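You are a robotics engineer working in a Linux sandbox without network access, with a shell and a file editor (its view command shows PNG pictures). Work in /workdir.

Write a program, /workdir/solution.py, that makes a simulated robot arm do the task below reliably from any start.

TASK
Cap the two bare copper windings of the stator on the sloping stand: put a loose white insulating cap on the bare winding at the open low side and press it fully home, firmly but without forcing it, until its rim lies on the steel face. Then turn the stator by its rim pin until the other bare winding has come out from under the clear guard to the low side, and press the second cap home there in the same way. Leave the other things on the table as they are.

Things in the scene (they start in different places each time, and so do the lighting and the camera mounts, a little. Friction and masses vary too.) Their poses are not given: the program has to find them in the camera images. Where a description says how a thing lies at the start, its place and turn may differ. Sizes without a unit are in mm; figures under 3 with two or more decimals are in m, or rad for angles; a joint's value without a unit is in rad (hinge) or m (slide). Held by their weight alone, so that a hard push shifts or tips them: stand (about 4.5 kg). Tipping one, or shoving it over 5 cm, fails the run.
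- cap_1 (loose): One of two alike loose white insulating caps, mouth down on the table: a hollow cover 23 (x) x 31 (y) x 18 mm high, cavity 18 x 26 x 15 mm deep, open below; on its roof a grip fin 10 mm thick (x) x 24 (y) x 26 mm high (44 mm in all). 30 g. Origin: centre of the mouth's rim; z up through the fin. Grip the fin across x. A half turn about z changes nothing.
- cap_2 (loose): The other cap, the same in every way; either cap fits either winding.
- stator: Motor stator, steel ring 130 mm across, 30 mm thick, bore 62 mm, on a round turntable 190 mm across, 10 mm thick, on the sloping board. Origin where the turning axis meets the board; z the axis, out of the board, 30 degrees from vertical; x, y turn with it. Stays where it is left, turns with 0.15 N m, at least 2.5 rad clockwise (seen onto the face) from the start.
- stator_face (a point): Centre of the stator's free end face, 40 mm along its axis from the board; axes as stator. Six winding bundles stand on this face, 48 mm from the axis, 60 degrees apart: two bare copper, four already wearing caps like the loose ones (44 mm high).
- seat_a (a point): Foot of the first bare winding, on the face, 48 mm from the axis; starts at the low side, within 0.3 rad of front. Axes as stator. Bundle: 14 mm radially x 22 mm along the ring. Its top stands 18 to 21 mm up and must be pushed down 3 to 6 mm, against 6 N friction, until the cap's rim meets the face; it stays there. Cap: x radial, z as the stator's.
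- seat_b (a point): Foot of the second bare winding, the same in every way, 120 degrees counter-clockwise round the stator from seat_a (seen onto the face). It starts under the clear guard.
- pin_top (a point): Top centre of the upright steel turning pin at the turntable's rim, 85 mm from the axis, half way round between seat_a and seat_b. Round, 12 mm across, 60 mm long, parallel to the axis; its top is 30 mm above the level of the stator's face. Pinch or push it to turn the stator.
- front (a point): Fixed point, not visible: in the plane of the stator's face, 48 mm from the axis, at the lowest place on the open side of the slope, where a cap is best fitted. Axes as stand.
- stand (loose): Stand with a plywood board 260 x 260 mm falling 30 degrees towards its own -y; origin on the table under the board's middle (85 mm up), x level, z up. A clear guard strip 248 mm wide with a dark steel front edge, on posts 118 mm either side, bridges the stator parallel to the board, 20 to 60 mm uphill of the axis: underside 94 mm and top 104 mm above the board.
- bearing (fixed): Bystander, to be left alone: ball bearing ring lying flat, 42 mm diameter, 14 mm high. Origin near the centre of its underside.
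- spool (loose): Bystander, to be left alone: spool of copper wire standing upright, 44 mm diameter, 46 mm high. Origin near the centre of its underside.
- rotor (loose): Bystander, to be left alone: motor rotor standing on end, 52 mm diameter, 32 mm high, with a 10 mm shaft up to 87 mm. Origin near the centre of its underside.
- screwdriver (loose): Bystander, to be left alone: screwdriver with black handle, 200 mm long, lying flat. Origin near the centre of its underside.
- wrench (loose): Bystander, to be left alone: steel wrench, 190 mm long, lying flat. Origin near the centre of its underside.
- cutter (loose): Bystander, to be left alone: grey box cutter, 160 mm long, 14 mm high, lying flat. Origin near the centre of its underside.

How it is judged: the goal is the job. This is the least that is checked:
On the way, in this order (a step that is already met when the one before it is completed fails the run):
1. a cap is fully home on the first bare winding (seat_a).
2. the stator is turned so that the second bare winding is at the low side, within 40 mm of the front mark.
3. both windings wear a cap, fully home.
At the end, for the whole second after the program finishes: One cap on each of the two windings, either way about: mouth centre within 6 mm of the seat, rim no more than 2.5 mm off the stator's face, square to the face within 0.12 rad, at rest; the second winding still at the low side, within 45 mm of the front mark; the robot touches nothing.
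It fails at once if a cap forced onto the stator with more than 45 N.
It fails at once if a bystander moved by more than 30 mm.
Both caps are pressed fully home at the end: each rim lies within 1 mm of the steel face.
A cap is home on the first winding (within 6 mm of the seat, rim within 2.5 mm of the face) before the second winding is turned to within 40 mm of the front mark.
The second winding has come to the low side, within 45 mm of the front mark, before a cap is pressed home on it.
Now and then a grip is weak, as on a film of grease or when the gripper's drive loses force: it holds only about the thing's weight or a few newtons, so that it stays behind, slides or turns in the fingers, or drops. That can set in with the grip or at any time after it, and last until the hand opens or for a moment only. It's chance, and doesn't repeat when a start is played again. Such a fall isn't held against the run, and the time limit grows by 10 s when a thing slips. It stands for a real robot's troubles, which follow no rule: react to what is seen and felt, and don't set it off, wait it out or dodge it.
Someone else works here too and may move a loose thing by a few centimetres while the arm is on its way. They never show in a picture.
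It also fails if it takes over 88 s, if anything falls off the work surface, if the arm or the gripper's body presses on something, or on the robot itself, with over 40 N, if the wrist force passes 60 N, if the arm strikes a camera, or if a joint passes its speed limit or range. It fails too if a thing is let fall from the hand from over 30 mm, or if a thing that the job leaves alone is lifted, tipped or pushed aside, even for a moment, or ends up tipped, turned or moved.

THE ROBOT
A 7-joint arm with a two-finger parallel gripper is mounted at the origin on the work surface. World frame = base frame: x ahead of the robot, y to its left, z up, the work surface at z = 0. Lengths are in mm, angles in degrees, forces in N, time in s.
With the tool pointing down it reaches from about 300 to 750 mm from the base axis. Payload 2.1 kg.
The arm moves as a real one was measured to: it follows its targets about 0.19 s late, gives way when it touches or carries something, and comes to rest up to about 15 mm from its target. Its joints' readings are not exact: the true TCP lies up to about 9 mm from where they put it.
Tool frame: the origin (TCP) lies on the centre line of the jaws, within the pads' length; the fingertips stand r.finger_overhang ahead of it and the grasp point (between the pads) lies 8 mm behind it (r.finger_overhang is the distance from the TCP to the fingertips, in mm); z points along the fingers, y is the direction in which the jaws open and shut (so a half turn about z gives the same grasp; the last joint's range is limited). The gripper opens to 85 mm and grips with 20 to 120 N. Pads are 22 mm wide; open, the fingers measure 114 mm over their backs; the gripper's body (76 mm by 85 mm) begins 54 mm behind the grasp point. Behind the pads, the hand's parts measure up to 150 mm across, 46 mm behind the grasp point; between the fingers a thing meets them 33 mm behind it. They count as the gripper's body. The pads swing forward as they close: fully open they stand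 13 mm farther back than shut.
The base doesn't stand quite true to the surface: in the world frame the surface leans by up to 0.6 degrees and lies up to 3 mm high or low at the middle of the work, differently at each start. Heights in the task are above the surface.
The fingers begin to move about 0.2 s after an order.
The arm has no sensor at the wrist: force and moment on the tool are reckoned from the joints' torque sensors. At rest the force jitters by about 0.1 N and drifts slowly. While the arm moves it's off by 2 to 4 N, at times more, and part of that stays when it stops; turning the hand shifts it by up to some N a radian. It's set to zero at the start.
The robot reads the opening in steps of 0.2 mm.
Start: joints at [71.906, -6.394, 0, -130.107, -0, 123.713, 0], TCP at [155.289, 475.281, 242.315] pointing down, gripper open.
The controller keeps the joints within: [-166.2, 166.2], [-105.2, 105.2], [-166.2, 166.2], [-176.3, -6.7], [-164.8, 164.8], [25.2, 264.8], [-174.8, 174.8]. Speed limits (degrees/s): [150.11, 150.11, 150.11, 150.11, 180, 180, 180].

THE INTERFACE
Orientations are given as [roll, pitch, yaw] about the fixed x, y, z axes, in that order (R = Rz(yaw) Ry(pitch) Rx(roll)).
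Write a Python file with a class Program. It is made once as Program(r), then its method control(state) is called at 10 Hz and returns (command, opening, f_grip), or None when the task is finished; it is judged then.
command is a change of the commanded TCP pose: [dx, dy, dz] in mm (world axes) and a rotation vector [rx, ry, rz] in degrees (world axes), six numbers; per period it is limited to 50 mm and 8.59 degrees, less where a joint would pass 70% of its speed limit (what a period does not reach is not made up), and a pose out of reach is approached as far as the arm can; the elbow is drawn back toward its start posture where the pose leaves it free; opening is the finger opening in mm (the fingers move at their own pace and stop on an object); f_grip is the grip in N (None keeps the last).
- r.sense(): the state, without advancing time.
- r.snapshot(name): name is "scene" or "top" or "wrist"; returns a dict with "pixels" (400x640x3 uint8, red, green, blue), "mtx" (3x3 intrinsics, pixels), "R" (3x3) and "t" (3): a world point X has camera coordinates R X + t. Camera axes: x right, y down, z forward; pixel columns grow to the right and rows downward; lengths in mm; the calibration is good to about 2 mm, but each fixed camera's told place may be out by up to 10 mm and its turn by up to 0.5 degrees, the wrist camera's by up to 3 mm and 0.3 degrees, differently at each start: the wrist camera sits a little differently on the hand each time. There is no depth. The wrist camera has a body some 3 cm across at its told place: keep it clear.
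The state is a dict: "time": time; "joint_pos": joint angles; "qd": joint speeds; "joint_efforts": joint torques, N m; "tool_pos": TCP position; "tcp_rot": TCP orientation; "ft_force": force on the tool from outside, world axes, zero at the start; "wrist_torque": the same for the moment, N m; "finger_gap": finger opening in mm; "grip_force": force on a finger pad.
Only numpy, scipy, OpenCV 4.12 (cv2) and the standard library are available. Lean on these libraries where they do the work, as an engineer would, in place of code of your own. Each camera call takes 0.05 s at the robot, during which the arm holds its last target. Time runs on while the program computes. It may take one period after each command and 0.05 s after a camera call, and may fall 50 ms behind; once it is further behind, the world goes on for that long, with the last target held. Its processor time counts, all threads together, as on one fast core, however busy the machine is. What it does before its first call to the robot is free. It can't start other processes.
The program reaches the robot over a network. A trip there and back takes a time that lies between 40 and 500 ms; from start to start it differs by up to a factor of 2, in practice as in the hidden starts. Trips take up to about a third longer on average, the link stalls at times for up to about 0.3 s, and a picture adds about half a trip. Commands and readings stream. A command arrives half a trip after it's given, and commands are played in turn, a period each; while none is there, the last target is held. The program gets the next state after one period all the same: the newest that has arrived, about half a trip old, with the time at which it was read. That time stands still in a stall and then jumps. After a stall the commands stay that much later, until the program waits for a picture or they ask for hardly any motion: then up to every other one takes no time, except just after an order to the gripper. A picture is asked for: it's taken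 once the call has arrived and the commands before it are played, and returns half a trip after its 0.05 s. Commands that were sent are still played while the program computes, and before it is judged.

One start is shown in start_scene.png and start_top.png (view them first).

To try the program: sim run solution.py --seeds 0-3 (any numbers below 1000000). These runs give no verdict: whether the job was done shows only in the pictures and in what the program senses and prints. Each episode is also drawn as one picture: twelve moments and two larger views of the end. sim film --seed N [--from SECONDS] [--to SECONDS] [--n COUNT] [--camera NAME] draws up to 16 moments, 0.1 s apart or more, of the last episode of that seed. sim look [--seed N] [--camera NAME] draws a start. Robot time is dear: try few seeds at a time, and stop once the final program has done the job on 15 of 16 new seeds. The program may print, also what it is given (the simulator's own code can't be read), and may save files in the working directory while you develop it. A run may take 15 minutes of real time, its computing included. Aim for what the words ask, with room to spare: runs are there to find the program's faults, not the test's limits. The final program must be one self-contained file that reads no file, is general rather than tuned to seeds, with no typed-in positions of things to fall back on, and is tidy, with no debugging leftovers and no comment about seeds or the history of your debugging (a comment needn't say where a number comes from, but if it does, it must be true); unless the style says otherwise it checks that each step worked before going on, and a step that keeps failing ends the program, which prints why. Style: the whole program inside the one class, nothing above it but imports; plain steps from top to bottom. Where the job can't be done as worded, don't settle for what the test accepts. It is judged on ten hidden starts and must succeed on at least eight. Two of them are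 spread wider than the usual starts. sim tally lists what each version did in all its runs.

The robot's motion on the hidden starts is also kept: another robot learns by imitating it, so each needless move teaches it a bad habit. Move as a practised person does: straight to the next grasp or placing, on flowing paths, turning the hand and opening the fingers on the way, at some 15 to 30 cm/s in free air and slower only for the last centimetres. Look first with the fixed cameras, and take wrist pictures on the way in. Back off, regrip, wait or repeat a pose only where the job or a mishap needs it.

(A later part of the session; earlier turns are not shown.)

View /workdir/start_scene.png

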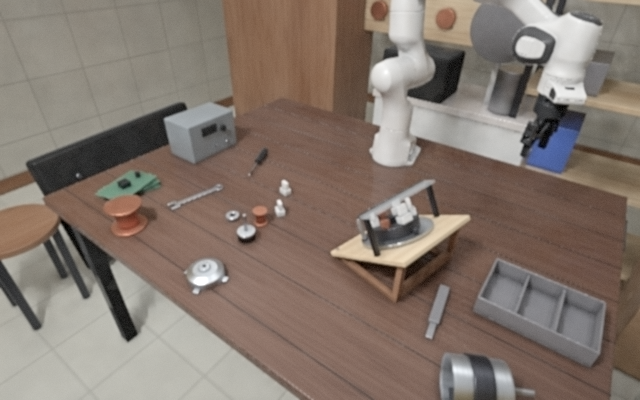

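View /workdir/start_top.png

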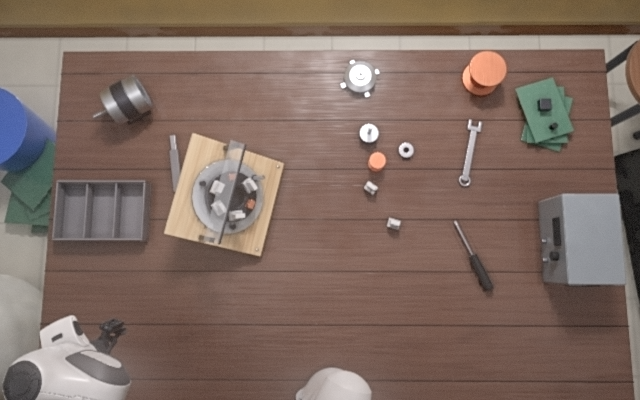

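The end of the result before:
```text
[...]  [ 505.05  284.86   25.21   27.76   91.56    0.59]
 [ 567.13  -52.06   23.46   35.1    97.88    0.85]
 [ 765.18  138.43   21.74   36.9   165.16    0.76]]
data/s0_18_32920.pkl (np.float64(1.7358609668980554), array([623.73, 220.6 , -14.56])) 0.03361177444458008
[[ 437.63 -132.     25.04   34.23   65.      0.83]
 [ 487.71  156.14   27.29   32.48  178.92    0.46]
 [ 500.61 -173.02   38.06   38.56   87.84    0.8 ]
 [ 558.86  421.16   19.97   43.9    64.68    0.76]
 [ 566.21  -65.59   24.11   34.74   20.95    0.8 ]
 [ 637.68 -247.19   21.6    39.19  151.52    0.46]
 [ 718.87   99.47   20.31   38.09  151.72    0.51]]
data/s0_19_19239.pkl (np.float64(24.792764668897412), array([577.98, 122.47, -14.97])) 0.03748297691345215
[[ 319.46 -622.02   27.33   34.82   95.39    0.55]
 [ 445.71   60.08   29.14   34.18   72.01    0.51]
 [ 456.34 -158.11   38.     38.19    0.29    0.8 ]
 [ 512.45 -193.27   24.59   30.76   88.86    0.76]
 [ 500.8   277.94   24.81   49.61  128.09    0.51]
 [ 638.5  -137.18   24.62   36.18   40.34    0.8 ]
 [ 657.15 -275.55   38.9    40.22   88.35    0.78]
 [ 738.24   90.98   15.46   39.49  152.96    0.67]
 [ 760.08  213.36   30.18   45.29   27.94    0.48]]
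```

```bash
cd /workdir; (sed -n '1,/^if __name__/p' dev/coarse.py | head -n -1; cat <<'E'
class Program:
    def __init__(s,r):
        s.r=r; s.g=s.run(); s.log=[]; s.ims=[]; s.open=85; s.f=40
    def control(s,st):
        s.st=st; s.p=np.array(st['tool_pos']); s.R=Ro.from_euler('xyz',st['tcp_rot'],degrees=True)
        c=next(s.g,None)
        if c is None:
            pickle.dump((s.log,s.ims),open('/workdir/data/p1_%d.pkl'%s.tag,'wb')); return None
        s.log.append((st,s.cp.copy(),s.cR.as_matrix(),s.open))
        return c,s.open,s.f
    def to(s,p,R):
        c=np.r_[p-s.cp,(R*s.cR.inv()).as_rotvec(degrees=True)]; s.cp=np.array(p,float); s.cR=R; return c
    def move(s,p,R,T):
        p0,R0=s.cp.copy(),s.cR; w=(R*R0.inv()).as_rotvec(); n=int(T*10)
        for i in range(1,n+1):
            u=i/n; u=u**3*(10-15*u+6*u*u)
            yield s.to(p0+(p-p0)*u,Ro.from_rotvec(w*u)*R0)
    def wait(s,n):
        for i in range(n): yield np.zeros(6)
    def servo(s,p,R,n):
        for i in range(n):
            yield s.to(s.cp+0.2*(p-s.p),Ro.from_rotvec(0.2*(R*s.R.inv()).as_rotvec())*s.cR)
    def snap(s):
        im=s.r.snapshot('wrist'); im['st']=s.r.sense(); s.ims.append(im)
    def run(s):
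        s.cp=s.p.copy(); s.cR=s.R
        top=s.r.snapshot('top'); s.ims.append(top); s.tag=int(top['t'][0]*1000)%100000
        sp=find_stand(top)[1]; c=find_caps(top)
        c=c[(np.hypot(*(c[:,:2]-sp[:2]).T)>180)&(c[:,2]<30)&(c[:,5]>.7)&(c[:,1]<sp[1])&(c[:,1]>-400)][0]
        print(sp,c)
        o,B=board(sp)
        Rs=Ro.from_matrix(B@np.diag([1,-1,-1]))
        yield from s.move(o+B@[0,-48,190],Rs,2.5)
        s.snap()
        yield from s.wait(6)
        s.snap()
        yaw=(c[4]+90+90)%180-90
        Rc=Ro.from_euler('xyz',[180,0,yaw],degrees=True)
        s.open=45
        yield from s.move(np.array([c[0],c[1],150]),Rc,2)
        s.snap()
        yield from s.wait(6)
        s.snap()
        yield from s.move(np.array([c[0],c[1],90]),Rc,1)
        yield from s.wait(4)
        yield from s.servo(np.array([c[0],c[1],90]),Rc,12)
        s.snap()
        yield from s.move(s.cp+[0,0,-55],Rc,1)
        yield from s.wait(4)
        s.snap()
        s.open=0
        yield from s.wait(10)
        s.snap()
        yield from s.move(s.cp+[0,0,150],Rc,1.2)
        s.snap()
        yield from s.move(o+B@[0,-48,150],Rs,2)
        s.snap()
        yield from s.wait(4)
        yield from s.servo(o+B@[0,-48,150],Rs,12)
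        s.snap()
        yield from s.move(s.cp-B[:,2]*40,s.cR,1)
        yield from s.wait(4)
        yield from s.servo(o+B@[0,-48,110],Rs,12)
        s.snap()
E
) > dev/probe1.py; sim run dev/probe1.py --seeds 3; ls data/p1*
```

```text
seed 3: ran (20.82 s)
  peaks (forces smoothed over 0.04 s; joint_speed as a share of its limit): {'wrist_N': 1.26, 'joint_speed': 0.38}; upsets: ['cap_1 was moved 25 mm at 1.9 s']
  printed:
    [597.07265045  90.27337957   2.21018908] [ 434.25463867 -105.63464355   24.97450829   35.02272415   45.56040573
        0.79484598]
seed 3 drawn, picture: /workdir/pics/film_21_3.png
1 run
data/p1_4203.pkl
```

```bash
cd /workdir; cat > dev/v1.py <<'E'
import pickle,cv2,numpy as np,sys
from scipy.spatial.transform import Rotation as Ro
np.set_printoptions(precision=1,suppress=True,linewidth=200)
log,ims=pickle.load(open(sys.argv[1],'rb'))
I=[i['pixels'][:,:,::-1] for i in ims[1:]]
while len(I)%3: I.append(I[0]*0)
cv2.imwrite('pics/m.png',np.vstack([np.hstack(I[i:i+3]) for i in range(0,len(I),3)]))
for st,cp,cR,o in log:
    R=Ro.from_euler('xyz',st['tcp_rot'],degrees=True)
    print('%.2f'%st['time'],cp,st['tool_pos']-cp,(R*Ro.from_matrix(cR).inv()).as_rotvec(degrees=True),st['ft_force'],o,'%.1f %.1f'%(st['finger_gap'],st['grip_force']))
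print(st['joint_pos'])
E
python3 dev/v1.py data/p1_4203.pkl
```

View /workdir/pics/m.png

```text
0.00 [155.5 474.7 241.2] [-0.3  0.3  0. ] [-0. -0.  0.] [0. 0. 0.] 85 85.5 0.0
0.19 [157.2 472.6 241.1] [-2.   2.4  0.1] [-0.1 -0.1  0.3] [-0. -0.  0.] 85 85.5 0.0
0.29 [161.6 467.5 241. ] [-6.4  7.5  0.2] [-0.4 -0.3  1. ] [-0.1 -0.   0.1] 85 85.5 0.0
0.39 [169.4 458.4 240.7] [-14.2  16.5   0.5] [-0.8 -0.6  2.2] [-0.2  0.1  0.1] 85 85.1 0.0
0.49 [181.1 444.8 240.3] [-25.   29.3   0.3] [-1.5 -1.1  3.8] [-0.6 -0.8  0.3] 85 85.1 0.0
0.59 [196.9 426.4 239.7] [-36.9  44.7  -0.8] [-2.6 -1.6  5.7] [-1.5 -0.3 -0.8] 85 85.1 0.0
0.69 [216.7 403.2 239. ] [-48.6  61.   -2.2] [-4.  -2.2  7.5] [-1.2 -0.5 -1.2] 85 85.1 0.0
0.79 [240.4 375.7 238.2] [-59.7  77.6  -3. ] [-5.2 -2.8  9.3] [-1.8  0.8 -1.8] 85 85.1 0.0
0.89 [267.4 344.2 237.3] [-69.7  92.9  -3. ] [-6.2 -3.3 11. ] [-1.3  1.  -1.6] 85 85.1 0.0
0.99 [297.1 309.5 236.2] [-77.9 105.8  -2.2] [-7.  -3.7 12.6] [-0.3  0.9 -1.8] 85 85.1 0.0
1.09 [328.9 272.5 235.1] [-84.4 115.3  -1.1] [-7.7 -3.9 14. ] [-0.7  0.6 -1.3] 85 85.1 0.0
1.19 [362.  233.9 234. ] [-89.3 121.2   0.1] [-8.1 -4.  15.1] [-1.2 -0.1 -1.2] 85 85.1 0.0
1.29 [395.5 194.9 232.8] [-93.1 123.6   1.1] [-8.3 -4.1 15.8] [ 0.1  0.6 -1.5] 85 85.1 0.0
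1.39 [428.6 156.3 231.6] [-96.1 122.9   1.9] [-8.1 -4.  16.1] [ 0.8  0.3 -0.1] 85 85.1 0.0
1.49 [460.4 119.2 230.5] [-98.3 120.2   2.3] [-7.6 -4.1 16. ] [ 0.4 -0.6 -1.1] 85 85.1 0.0
1.59 [490.2  84.6 229.5] [-100.9  115.6    2.4] [-6.7 -4.3 15.3] [-0.5 -1.3 -1.3] 85 85.1 0.0
1.68 [517.1  53.1 228.5] [-102.5  112.5    3.2] [-5.9 -4.9 14.6] [-0.1 -1.1 -1. ] 85 85.1 0.0
1.79 [540.8  25.5 227.7] [-97.1 100.4   4.3] [-4.7 -4.8 12.6] [ 0.3 -1.9 -1.2] 85 85.1 0.0
1.89 [560.6   2.4 227. ] [-90.6  88.7   5.6] [-3.8 -4.5 10.8] [-0.2 -1.5 -1.3] 85 85.1 0.0
1.99 [576.4 -16.  226.5] [-80.6  75.    6.8] [-3.2 -4.1  8.8] [ 0.3 -1.6 -1.5] 85 85.1 0.0
2.09 [588.1 -29.6 226. ] [-68.   60.4   7.4] [-2.8 -3.7  6.8] [-0.6 -2.4 -1.5] 85 85.1 0.0
2.19 [595.9 -38.7 225.8] [-53.9  45.4   6.6] [-2.6 -3.1  4.9] [ 0.2 -1.2 -2.4] 85 85.1 0.0
2.29 [600.3 -43.8 225.6] [-40.   30.7   4.3] [-2.4 -2.4  3.2] [-0.2 -2.1 -0.6] 85 85.1 0.0
2.39 [602.1 -45.9 225.6] [-27.5  18.2   0.9] [-2.2 -1.7  1.8] [-0.6 -2.6 -0.6] 85 85.1 0.0
2.49 [602.3 -46.2 225.5] [-17.4   8.4  -2.7] [-2.  -1.2  0.9] [-0.2 -1.6 -1.9] 85 85.1 0.0
2.59 [602.3 -46.2 225.5] [-10.8   2.1  -5.6] [-1.8 -0.9  0.5] [-0.2 -0.9 -1.7] 85 85.1 0.0
2.81 [602.3 -46.2 225.5] [-4.2 -0.8 -6.8] [-1.1 -0.9  0.2] [-0.3 -2.4 -1.4] 85 85.1 0.0
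2.91 [602.3 -46.2 225.5] [-2.9 -0.2 -6. ] [-0.9 -1.   0.2] [-0.2 -2.5 -1.2] 85 85.1 0.0
3.01 [602.3 -46.2 225.5] [-1.7  1.6 -5.8] [-0.6 -1.   0.1] [ 0.1 -2.3 -1.9] 85 85.1 0.0
3.11 [602.3 -46.2 225.5] [-0.9  3.1 -6.2] [-0.3 -0.9  0.1] [ 0.5 -2.  -1.9] 85 85.1 0.0
3.21 [602.3 -46.2 225.5] [-0.8  3.6 -6.9] [-0.1 -0.7  0.1] [ 0.5 -2.3 -1. ] 85 85.1 0.0
3.31 [602.1 -46.3 225.5] [-0.6  3.5 -7.5] [ 0.1 -0.6  0.3] [-0.3 -2.5 -1.1] 45 85.1 0.0
3.52 [600.9 -46.7 224.9] [ 0.8  3.4 -7.8] [ 0.5 -0.4  0.7] [-0.1 -2.4 -1.2] 45 85.1 0.0
3.62 [597.9 -47.8 223.5] [ 3.7  4.3 -6.3] [ 1.1 -0.6  1.5] [-0.5 -2.3 -1.5] 45 85.1 0.0
3.73 [592.6 -49.6 221.2] [ 8.5  6.5 -3.8] [ 2.  -0.7  2.9] [-0.7 -1.6 -1.7] 45 78.5 0.0
3.83 [584.9 -52.3 217.7] [15.5  8.9 -0.1] [ 3.2 -1.   4.8] [-0.4 -1.2 -1.5] 45 64.6 0.0
3.92 [574.9 -55.9 213.2] [25.3 10.5  4.1] [ 4.4 -1.4  6.9] [ 0.7 -0.7 -1.3] 45 49.9 0.0
4.03 [562.8 -60.2 207.8] [35.4 11.8  7.5] [ 5.6 -1.8  8.9] [ 0.9 -0.7 -1.2] 45 44.9 0.0
4.12 [549.  -65.1 201.6] [44.4 12.9 10. ] [ 6.7 -2.1 10.7] [ 0.9 -2.1 -1.2] 45 44.9 0.0
4.22 [534.  -70.4 194.8] [51.9 13.9 12. ] [ 7.7 -2.4 12.3] [ 0.1 -2.  -0.8] 45 44.9 0.0
4.33 [518.3 -75.9 187.8] [57.3 14.7 13.7] [ 8.4 -2.5 13.5] [-0.1 -1.8 -1.8] 45 44.9 0.0
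4.42 [502.6 -81.4 180.7] [60.2 14.9 14.9] [ 8.8 -2.5 14.1] [ 0.6 -1.2 -0.8] 45 44.9 0.0
4.53 [487.6 -86.8 174. ] [60.4 14.5 15.4] [ 8.9 -2.4 14.3] [ 0.9 -2.1 -0.8] 45 44.9 0.0
4.62 [473.8 -91.7 167.8] [58. 14. 15.] [ 8.7 -2.2 13.9] [ 0.   0.1 -1. ] 45 44.9 0.0
4.72 [461.7 -95.9 162.3] [53.3 13.5 13.8] [ 8.2 -1.8 13. ] [ 0.3 -1.8 -0.4] 45 44.9 0.0
4.83 [451.7 -99.5 157.8] [46.9 13.2 11.7] [ 7.4 -1.3 11.7] [-0.8 -0.9 -0.6] 45 44.9 0.0
4.92 [ 444.  -102.2  154.4] [39.  12.5  9. ] [ 6.4 -0.8 10. ] [ 0.2 -2.4 -1.7] 45 44.9 0.0
5.03 [ 438.7 -104.1  152. ] [30.3 11.2  5.9] [ 5.2 -0.3  8.1] [ 0.8 -2.  -1.2] 45 44.9 0.0
5.12 [ 435.7 -105.1  150.6] [21.5  9.4  2.8] [4.  0.1 6.1] [ 0.  -1.9 -1.3] 45 44.9 0.0
5.22 [ 434.4 -105.6  150.1] [13.4  7.5 -0.1] [2.8 0.6 4.1] [-0.  -1.3 -2. ] 45 44.9 0.0
5.33 [ 434.3 -105.6  150. ] [ 6.9  5.9 -2.3] [1.9 0.9 2.5] [-0.  -2.3 -0.7] 45 44.9 0.0
5.42 [ 434.3 -105.6  150. ] [ 2.6  5.  -3.7] [1.3 1.1 1.4] [ 0.  -2.1 -1.2] 45 44.9 0.0
5.63 [ 434.3 -105.6  150. ] [-0.3  4.3 -4.4] [0.8 1.1 0.5] [ 0.9 -1.9 -1.5] 45 44.9 0.0
5.73 [ 434.3 -105.6  150. ] [-0.4  4.1 -4.3] [0.8 1.1 0.4] [ 1.2 -1.8 -0.9] 45 44.9 0.0
5.83 [ 434.3 -105.6  150. ] [-0.3  4.  -4.3] [0.8 1.1 0.4] [ 1.5 -1.7 -1. ] 45 44.9 0.0
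5.93 [ 434.3 -105.6  150. ] [-0.3  3.9 -4.2] [0.7 1.1 0.4] [ 1.2 -1.8 -1.2] 45 44.9 0.0
6.03 [ 434.3 -105.6  150. ] [-0.4  3.9 -4.2] [0.7 1.1 0.4] [ 1.1 -1.5 -1.2] 45 44.9 0.0
6.13 [ 434.3 -105.6  149.5] [-0.4  3.8 -3.6] [0.7 1.1 0.4] [ 1.1 -1.2 -1.2] 45 44.9 0.0
6.35 [ 434.3 -105.6  146.5] [-0.4  3.6 -0.6] [0.6 1.1 0.4] [ 1.2 -1.2 -0.9] 45 44.9 0.0
6.45 [ 434.3 -105.6  140.2] [-0.4  3.5  5.7] [0.6 1.1 0.3] [ 1.1 -1.3 -0.7] 45 44.9 0.0
6.55 [ 434.3 -105.6  131. ] [-0.4  3.5 14.7] [0.6 1.1 0.4] [ 0.9 -1.1 -0.3] 45 44.9 0.0
6.65 [ 434.3 -105.6  120. ] [-0.8  3.6 24.5] [0.6 1.  0.4] [ 0.8 -0.8  0.6] 45 44.9 0.0
6.75 [ 434.3 -105.6  109. ] [-1.8  3.7 32.8] [0.5 0.7 0.3] [ 0.1 -1.6  0.4] 45 44.9 0.0
6.85 [ 434.3 -105.6   99.8] [-3.   3.8 36.3] [0.4 0.5 0.3] [-1.4 -2.1 -0.4] 45 44.9 0.0
6.95 [ 434.3 -105.6   93.5] [-4.   3.6 33.7] [0.2 0.5 0.3] [-0.9 -2.5 -0.5] 45 44.9 0.0
7.05 [ 434.3 -105.6   90.5] [-4.8  3.4 25.8] [0.1 0.5 0.4] [-0.3 -2.5 -0.6] 45 44.9 0.0
7.15 [ 434.3 -105.6   90. ] [-5.3  3.1 15.5] [-0.1  0.7  0.4] [-0.  -1.7 -1.5] 45 44.9 0.0
7.25 [ 434.3 -105.6   90. ] [-5.5  2.7  6.7] [-0.2  0.8  0.4] [-0.1 -2.6 -0.6] 45 44.9 0.0
7.32 [ 434.3 -105.6   90. ] [-5.6  2.6  2.6] [-0.2  0.9  0.4] [-1.2 -2.  -1.7] 45 44.9 0.0
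7.44 [ 434.3 -105.6   90. ] [-5.7  2.4 -1.1] [-0.3  1.   0.5] [-1.5 -2.2 -1.6] 45 44.9 0.0
7.55 [ 434.3 -105.6   90. ] [-5.6  2.4 -1.4] [-0.3  1.   0.4] [-1.  -2.2 -1.3] 45 44.9 0.0
7.65 [ 435.3 -106.1   90.3] [-6.6  2.8 -1.6] [-0.3  1.2  0.5] [-0.7 -2.4 -1. ] 45 44.9 0.0
7.75 [ 436.4 -106.6   90.5] [-7.6  3.2 -1.9] [-0.4  1.4  0.6] [-0.7 -2.2 -1. ] 45 44.9 0.0
7.85 [ 437.5 -107.    90.8] [-8.6  3.7 -2.1] [-0.4  1.6  0.7] [-0.8 -2.2 -0.9] 45 44.9 0.0
7.95 [ 438.5 -107.4   91. ] [-9.2  3.8 -2.2] [-0.5  1.6  0.8] [-0.5 -2.1 -0.8] 45 44.9 0.0
8.05 [ 439.3 -107.7   91.2] [-9.3  3.6 -2.1] [-0.6  1.6  0.8] [-0.7 -2.  -0.7] 45 44.9 0.0
8.15 [ 440.  -107.9   91.3] [-9.3  3.4 -2. ] [-0.6  1.5  0.7] [-1.  -2.1 -1.5] 45 44.9 0.0
8.25 [ 440.6 -108.1   91.4] [-9.1  3.2 -1.8] [-0.6  1.4  0.5] [-0.9 -2.2 -1.8] 45 44.9 0.0
8.35 [ 441.  -108.2   91.5] [-8.9  3.  -1.7] [-0.6  1.3  0.3] [-0.8 -2.4 -1.4] 45 44.9 0.0
8.45 [ 441.4 -108.3   91.5] [-8.8  3.  -1.5] [-0.6  1.2  0.1] [-1.2 -2.5 -1.7] 45 44.9 0.0
8.55 [ 441.6 -108.3   91.5] [-8.6  3.  -1.4] [-0.6  1.1 -0.1] [-1.3 -2.2 -2.1] 45 44.9 0.0
8.65 [ 441.8 -108.4   91.4] [-8.6  3.1 -1.3] [-0.6  1.  -0.3] [-0.8 -1.7 -2.1] 45 44.9 0.0
8.75 [ 442.  -108.5   91.4] [-8.6  3.3 -1.2] [-0.6  0.9 -0.4] [-1.2 -1.4 -2. ] 45 44.9 0.0
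8.85 [ 442.  -108.5   90.9] [-8.6  3.3 -0.7] [-0.5  0.9 -0.4] [-1.1 -1.4 -2.1] 45 44.9 0.0
9.11 [ 442.  -108.5   88.2] [-8.1  3.3  2.3] [-0.5  0.8 -0.4] [-1.  -1.2 -2. ] 45 44.9 0.0
9.21 [ 442.  -108.5   82.4] [-8.   3.2  8.1] [-0.5  0.7 -0.3] [-1.2 -1.4 -1.8] 45 44.9 0.0
9.31 [ 442.  -108.5   73.9] [-8.1  3.2 16.6] [-0.4  0.5 -0.4] [-1.3 -1.2 -1.7] 45 44.9 0.0
9.41 [ 442.  -108.5   63.9] [-7.9  3.3 25.8] [-0.3  0.3 -0.4] [-1.  -1.8 -1.7] 45 44.9 0.0
9.51 [ 442.  -108.5   53.9] [-7.6  3.3 32.7] [-0.2  0.1 -0.4] [-0.  -2.  -0.2] 45 44.9 0.0
9.60 [ 442.  -108.5   45.4] [-7.4  3.4 35.6] [-0.2 -0.  -0.3] [-0.7 -1.8  0.1] 45 44.9 0.0
9.71 [ 442.  -108.5   39.6] [-7.8  3.5 31.7] [-0.2  0.  -0.3] [-0.7 -2.6  0.6] 45 44.9 0.0
9.81 [ 442.  -108.5   36.9] [-8.7  3.8 23.8] [-0.2  0.2 -0.2] [-0.1 -1.7 -1.1] 45 44.9 0.0
9.91 [ 442.  -108.5   36.4] [-9.7  4.1 14.1] [-0.2  0.5 -0.2] [-0.8 -2.3 -0.8] 45 44.9 0.0
10.01 [ 442.  -108.5   36.4] [-10.2   4.2   6.1] [-0.2  0.7 -0.1] [-0.3 -1.7 -0.5] 45 44.9 0.0
10.11 [ 442.  -108.5   36.4] [-10.    4.2   1.2] [-0.2  0.9 -0.1] [-0.3 -1.7 -1.4] 45 44.9 0.0
10.20 [ 442.  -108.5   36.4] [-9.5  4.  -0.6] [-0.2  0.9 -0.1] [-0.5 -2.4 -0.8] 45 44.9 0.0
10.31 [ 442.  -108.5   36.4] [-8.6  3.8 -0.6] [-0.2  0.9 -0.1] [-0.9 -2.6 -0.9] 45 44.9 0.0
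10.41 [ 442.  -108.5   36.4] [-7.9  3.7 -0.3] [-0.2  0.8 -0.1] [-1.2 -2.  -1.7] 0 44.9 0.0
10.62 [ 442.  -108.5   36.4] [-7.6  3.6 -0.1] [-0.2  0.8 -0.1] [-1.7 -2.  -1.4] 0 44.9 0.0
10.72 [ 442.  -108.5   36.4] [-7.6  3.6 -0.1] [-0.2  0.8 -0.1] [-1.6 -2.  -1.5] 0 44.9 0.0
10.82 [ 442.  -108.5   36.4] [-7.6  3.7 -0.1] [-0.2  0.8 -0.1] [-1.7 -2.  -1.4] 0 37.9 0.0
10.92 [ 442.  -108.5   36.4] [-7.6  3.7 -0.1] [-0.2  0.8 -0.1] [-1.7 -2.  -1.3] 0 24.2 0.0
11.03 [ 442.  -108.5   36.4] [-7.6  3.7 -0.1] [-0.2  0.8 -0.1] [-1.6 -1.9 -1.3] 0 7.9 0.0
11.12 [ 442.  -108.5   36.4] [-7.6  3.7 -0.1] [-0.2  0.8 -0.1] [-1.5 -1.9 -1.3] 0 0.0 0.0
11.22 [ 442.  -108.5   36.4] [-7.6  3.8 -0.1] [-0.2  0.8 -0.1] [-1.6 -2.  -1.2] 0 0.0 0.0
11.32 [ 442.  -108.5   36.4] [-7.6  3.8 -0.1] [-0.2  0.8 -0.1] [-1.6 -2.  -1.5] 0 0.0 0.0
11.43 [ 442.  -108.5   36.4] [-7.6  3.8 -0.1] [-0.2  0.7 -0.1] [-1.7 -1.9 -1.5] 0 0.0 0.0
11.53 [ 442.  -108.5   37.2] [-7.6  3.8 -0.9] [-0.2  0.7 -0.1] [-1.7 -1.9 -1.6] 0 0.0 0.0
11.74 [ 442.  -108.5   41.7] [-7.6  3.9 -5.5] [-0.1  0.7 -0.1] [-1.8 -1.8 -1.5] 0 0.0 0.0
11.84 [ 442.  -108.5   51.9] [ -7.5   3.9 -15.7] [-0.1  0.7 -0.1] [-1.8 -1.8 -1.6] 0 0.0 0.0
11.94 [ 442.  -108.5   67.9] [ -7.2   3.8 -31.4] [-0.1  0.7 -0.1] [-1.4 -1.4 -1.7] 0 0.0 0.0
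12.04 [ 442.  -108.5   88.4] [ -5.6   3.5 -50.9] [-0.2  0.5 -0.1] [-2.  -1.6 -2. ] 0 0.0 0.0
12.14 [ 442.  -108.5  111.4] [ -2.6   2.8 -69.9] [-0.3  0.1 -0.1] [-0.7 -1.3 -3.2] 0 0.0 0.0
12.24 [ 442.  -108.5  134.4] [ -0.3   2.5 -83.2] [-0.2  0.  -0.1] [-0.4 -2.6 -3.3] 0 0.0 0.0
12.34 [ 442.  -108.5  154.9] [  2.    2.4 -87. ] [-0.1  0.  -0.2] [-0.9 -1.8 -2.1] 0 0.0 0.0
12.44 [ 442.  -108.5  170.9] [  4.1   2.4 -80.2] [-0.  -0.  -0.2] [-0.6 -1.3 -2.7] 0 0.0 0.0
12.54 [ 442.  -108.5  181.1] [  5.5   2.5 -65. ] [ 0.1 -0.2 -0.2] [-0.1 -2.1 -2.2] 0 0.0 0.0
12.64 [ 442.  -108.5  185.6] [  5.6   2.9 -45.1] [ 0.2 -0.5 -0.2] [-0.2 -3.1 -1.2] 0 0.0 0.0
12.74 [ 442.  -108.5  186.4] [  4.7   3.3 -25.7] [ 0.2 -0.7 -0.2] [-0.6 -1.6 -1.4] 0 0.0 0.0
12.84 [ 442.2 -108.4  186.4] [  3.2   3.7 -11.8] [ 0.2 -0.9 -0.2] [-0.4 -1.4 -0.3] 0 0.0 0.0
13.06 [ 443.4 -107.8  186.4] [ 0.1  3.6 -3.2] [-0.  -0.9 -0.6] [-0.  -1.8 -2.6] 0 0.0 0.0
13.16 [ 446.2 -106.3  186.5] [-3.2  2.2 -3.4] [-0.5 -0.6 -1.4] [-0.4 -1.9 -2.5] 0 0.0 0.0
13.26 [ 451.2 -103.7  186.7] [-8.2 -0.3 -3.5] [-1.4 -0.2 -2.8] [-0.4 -2.1 -2.6] 0 0.0 0.0
13.36 [ 458.5 -100.   186.9] [-15.4  -3.9  -3.8] [-2.7  0.3 -4.8] [-0.1 -1.8 -2.9] 0 0.0 0.0
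13.46 [468.  -95.1 187.1] [-24.6  -8.7  -3.8] [-4.4  0.9 -6.8] [-0.8 -2.  -2. ] 0 0.0 0.0
13.56 [479.5 -89.1 187.5] [-33.9 -13.5  -3.3] [-6.   1.4 -8.8] [-0.8 -1.3 -1.7] 0 0.0 0.0
13.66 [492.7 -82.4 187.8] [-42.  -17.8  -2.4] [ -7.3   1.8 -10.8] [-0.7 -1.7 -0.5] 0 0.0 0.0
13.76 [506.9 -75.  188.2] [-48.3 -21.3  -1.7] [ -8.4   2.  -12.5] [-2.5 -2.3 -1. ] 0 0.0 0.0
13.86 [521.8 -67.3 188.6] [-53.1 -23.1  -1.3] [ -9.1   2.2 -13.8] [-1.1 -2.2 -2.3] 0 0.0 0.0
13.96 [536.6 -59.7 189.1] [-56.2 -23.5  -1.2] [ -9.6   2.4 -14.5] [-0.9 -3.  -0.3] 0 0.0 0.0
14.06 [550.9 -52.3 189.5] [-57.5 -23.1  -1. ] [ -9.7   2.6 -14.7] [-1.9 -2.  -1.3] 0 0.0 0.0
14.15 [564.  -45.6 189.8] [-58.  -22.9  -1. ] [ -9.8   2.7 -14.8] [-1.3 -1.2 -0.9] 0 0.0 0.0
14.26 [575.5 -39.6 190.2] [-54.2 -21.   -0.9] [ -9.1   2.5 -13.6] [-0.9 -2.2 -2.8] 0 0.0 0.0
14.35 [585.1 -34.7 190.4] [-50.7 -19.3  -1. ] [ -8.5   2.3 -12.6] [-0.3 -1.8 -1.9] 0 0.0 0.0
14.46 [592.3 -31.  190.6] [-43.4 -15.7  -1.4] [ -7.4   1.9 -10.6] [-0.7 -1.2 -1.2] 0 0.0 0.0
14.56 [597.3 -28.4 190.8] [-35.9 -12.1  -2.2] [-6.3  1.6 -8.6] [-0.9 -2.9 -1.7] 0 0.0 0.0
14.66 [600.2 -26.9 190.9] [-27.9  -8.3  -3.1] [-5.2  1.1 -6.5] [-0.  -1.1 -1.5] 0 0.0 0.0
14.76 [601.4 -26.3 190.9] [-20.2  -4.9  -4. ] [-4.   0.7 -4.5] [-0.6 -2.1 -1.7] 0 0.0 0.0
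14.86 [601.6 -26.2 190.9] [-13.6  -2.5  -4.8] [-3.1  0.4 -2.8] [ 0.5 -1.9 -1.3] 0 0.0 0.0
14.96 [601.6 -26.2 190.9] [-8.9 -1.2 -5.5] [-2.4  0.1 -1.7] [-0.5 -1.2 -2. ] 0 0.0 0.0
15.18 [601.6 -26.2 190.9] [-4.5 -0.5 -5.5] [-1.8 -0.1 -0.8] [-0.1 -2.1 -1.4] 0 0.0 0.0
15.28 [601.6 -26.2 190.9] [-4.1 -0.4 -5. ] [-1.8 -0.1 -0.8] [-0.6 -1.8 -1. ] 0 0.0 0.0
15.38 [601.6 -26.2 190.9] [-3.8 -0.1 -4.6] [-1.7 -0.2 -0.7] [-0.2 -1.9 -1.1] 0 0.0 0.0
15.47 [602.3 -26.3 191.8] [-4.4  0.3 -5.2] [-2.  -0.3 -0.9] [ 0.  -2.3 -1.9] 0 0.0 0.0
15.57 [603.  -26.4 192.6] [-5.1  0.7 -5.9] [-2.2 -0.3 -1. ] [ 0.2 -2.6 -2. ] 0 0.0 0.0
15.68 [603.8 -26.5 193.4] [-5.8  1.  -6.4] [-2.4 -0.4 -1.1] [ 0.5 -1.9 -1.3] 0 0.0 0.0
15.78 [604.5 -26.7 194. ] [-6.5  1.3 -6.4] [-2.5 -0.4 -1.2] [ 1.4 -1.9 -1.6] 0 0.0 0.0
15.88 [605.1 -26.8 194.5] [-6.9  1.3 -5.9] [-2.5 -0.4 -1.2] [ 0.4 -2.1 -1.4] 0 0.0 0.0
15.97 [605.7 -26.9 194.8] [-6.9  1.  -5.3] [-2.4 -0.3 -1.1] [ 0.6 -2.5 -0.7] 0 0.0 0.0
16.07 [606.1 -26.9 194.9] [-6.6  0.5 -4.9] [-2.3 -0.3 -1. ] [-0.1 -2.  -2.6] 0 0.0 0.0
16.18 [606.4 -26.8 195. ] [-6.2  0.1 -4.6] [-2.1 -0.3 -1. ] [-0.3 -2.2 -1.7] 0 0.0 0.0
16.27 [606.5 -26.7 195.1] [-5.6 -0.1 -4.4] [-2.  -0.2 -0.9] [-0.6 -1.7 -1. ] 0 0.0 0.0
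16.38 [606.5 -26.5 195.1] [-5.  -0.2 -4.4] [-1.9 -0.2 -0.8] [-0.5 -2.1 -1.2] 0 0.0 0.0
16.48 [606.4 -26.5 195.1] [-4.3 -0.1 -4.4] [-1.8 -0.2 -0.8] [-0.8 -2.  -1.1] 0 0.0 0.0
16.57 [606.2 -26.4 195.2] [-3.8  0.1 -4.4] [-1.6 -0.2 -0.8] [-0.8 -1.7 -1.6] 0 0.0 0.0
16.68 [606.2 -26.3 194.9] [-3.6  0.2 -4. ] [-1.6 -0.2 -0.8] [-1.4 -1.7 -1.7] 0 0.0 0.0
16.89 [606.2 -25.3 193.2] [-3.4 -0.3 -2. ] [-1.4 -0.3 -0.8] [-1.6 -1.9 -2. ] 0 0.0 0.0
16.99 [606.1 -23.2 189.5] [-3.3 -2.4  1.7] [-1.4 -0.3 -0.8] [-1.4 -1.7 -1.8] 0 0.0 0.0
17.09 [606.  -20.1 184.2] [-3.2 -5.1  7. ] [-1.4 -0.3 -0.7] [-1.  -1.7 -1.4] 0 0.0 0.0
17.19 [605.9 -16.5 177.9] [-3.2 -7.9 12.7] [-1.3 -0.2 -0.7] [-0.3 -1.2 -0.8] 0 0.0 0.0
17.29 [605.7 -12.8 171.5] [-3.4 -9.7 17.1] [-1.2 -0.  -0.5] [ 0.3 -1.9 -0.4] 0 0.0 0.0
17.39 [605.6  -9.7 166.2] [-4.  -9.9 19. ] [-1.   0.3 -0.3] [-0.8 -1.2 -0.2] 0 0.0 0.0
17.49 [605.5  -7.6 162.5] [-4.7 -8.4 17.9] [-0.7  0.6 -0. ] [-0.1 -1.7 -1.3] 0 0.0 0.0
17.59 [605.5  -6.6 160.8] [-4.6 -6.2 13.5] [-0.7  0.8  0.1] [ 0.8 -1.7 -0.6] 0 0.0 0.0
17.69 [605.5  -6.5 160.5] [-4.6 -3.4  7.6] [-0.7  1.   0.1] [-0.1 -1.4 -0.7] 0 0.0 0.0
17.79 [605.5  -6.5 160.5] [-4.8 -1.   2.7] [-0.7  1.   0.2] [ 0.3 -1.3 -1.2] 0 0.0 0.0
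17.89 [605.5  -6.5 160.5] [-4.9  0.4 -0.2] [-0.7  1.1  0.2] [ 0.6 -1.  -1.2] 0 0.0 0.0
17.99 [605.5  -6.5 160.5] [-4.8  0.9 -1. ] [-0.7  1.1  0.2] [ 0.5 -1.2 -0.8] 0 0.0 0.0
18.09 [605.5  -6.5 160.5] [-4.6  1.  -1. ] [-0.7  1.   0.2] [ 0.3 -1.5 -0.6] 0 0.0 0.0
18.19 [605.4  -6.6 159.9] [-4.5  1.3 -0.2] [-0.5  1.3  0.4] [ 0.7 -2.3 -0.5] 0 0.0 0.0
18.29 [605.4  -6.8 159.2] [-4.3  1.6  0.5] [-0.2  1.5  0.6] [ 0.8 -2.2 -0.4] 0 0.0 0.0
18.39 [605.2  -7.  158.5] [-3.7  1.7  1.3] [-0.   1.7  0.8] [ 0.8 -2.5 -0.4] 0 0.0 0.0
18.49 [604.9  -7.1 157.9] [-2.6  1.4  1.3] [0.  1.6 0.8] [ 0.5 -2.6 -1.1] 0 0.0 0.0
18.59 [604.5  -7.2 157.6] [-1.4  1.2  0.4] [0.  1.6 0.8] [ 0.3 -1.9 -0.9] 0 0.0 0.0
18.69 [603.9  -7.2 157.5] [-0.4  1.1 -1.2] [-0.   1.5  0.8] [-0.2 -0.7 -1.3] 0 0.0 0.0
18.79 [603.3  -7.2 157.9] [ 0.4  1.  -3.2] [-0.1  1.5  0.7] [ 0.4 -0.9 -1.2] 0 0.0 0.0
18.89 [602.7  -7.2 158.5] [ 1.2  1.1 -5.2] [-0.2  1.4  0.7] [ 0.  -1.1 -0.8] 0 0.0 0.0
18.99 [602.1  -7.2 159.3] [ 1.9  1.1 -7. ] [-0.2  1.3  0.6] [ 0.  -1.3 -1.3] 0 0.0 0.0
19.09 [601.5  -7.2 160.2] [ 2.4  1.1 -8.5] [-0.3  1.3  0.6] [ 0.3 -1.4 -1.1] 0 0.0 0.0
19.19 [600.9  -7.2 161.1] [ 2.7  1.  -9.3] [-0.3  1.3  0.5] [-0.1 -1.7 -1.1] 0 0.0 0.0
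19.29 [600.4  -7.2 161.8] [ 2.7  0.9 -9.4] [-0.3  1.2  0.5] [-0.  -1.8 -0.5] 0 0.0 0.0
[ -19.1   22.5    8.9 -108.2   30.   119.5  -30.4]
```

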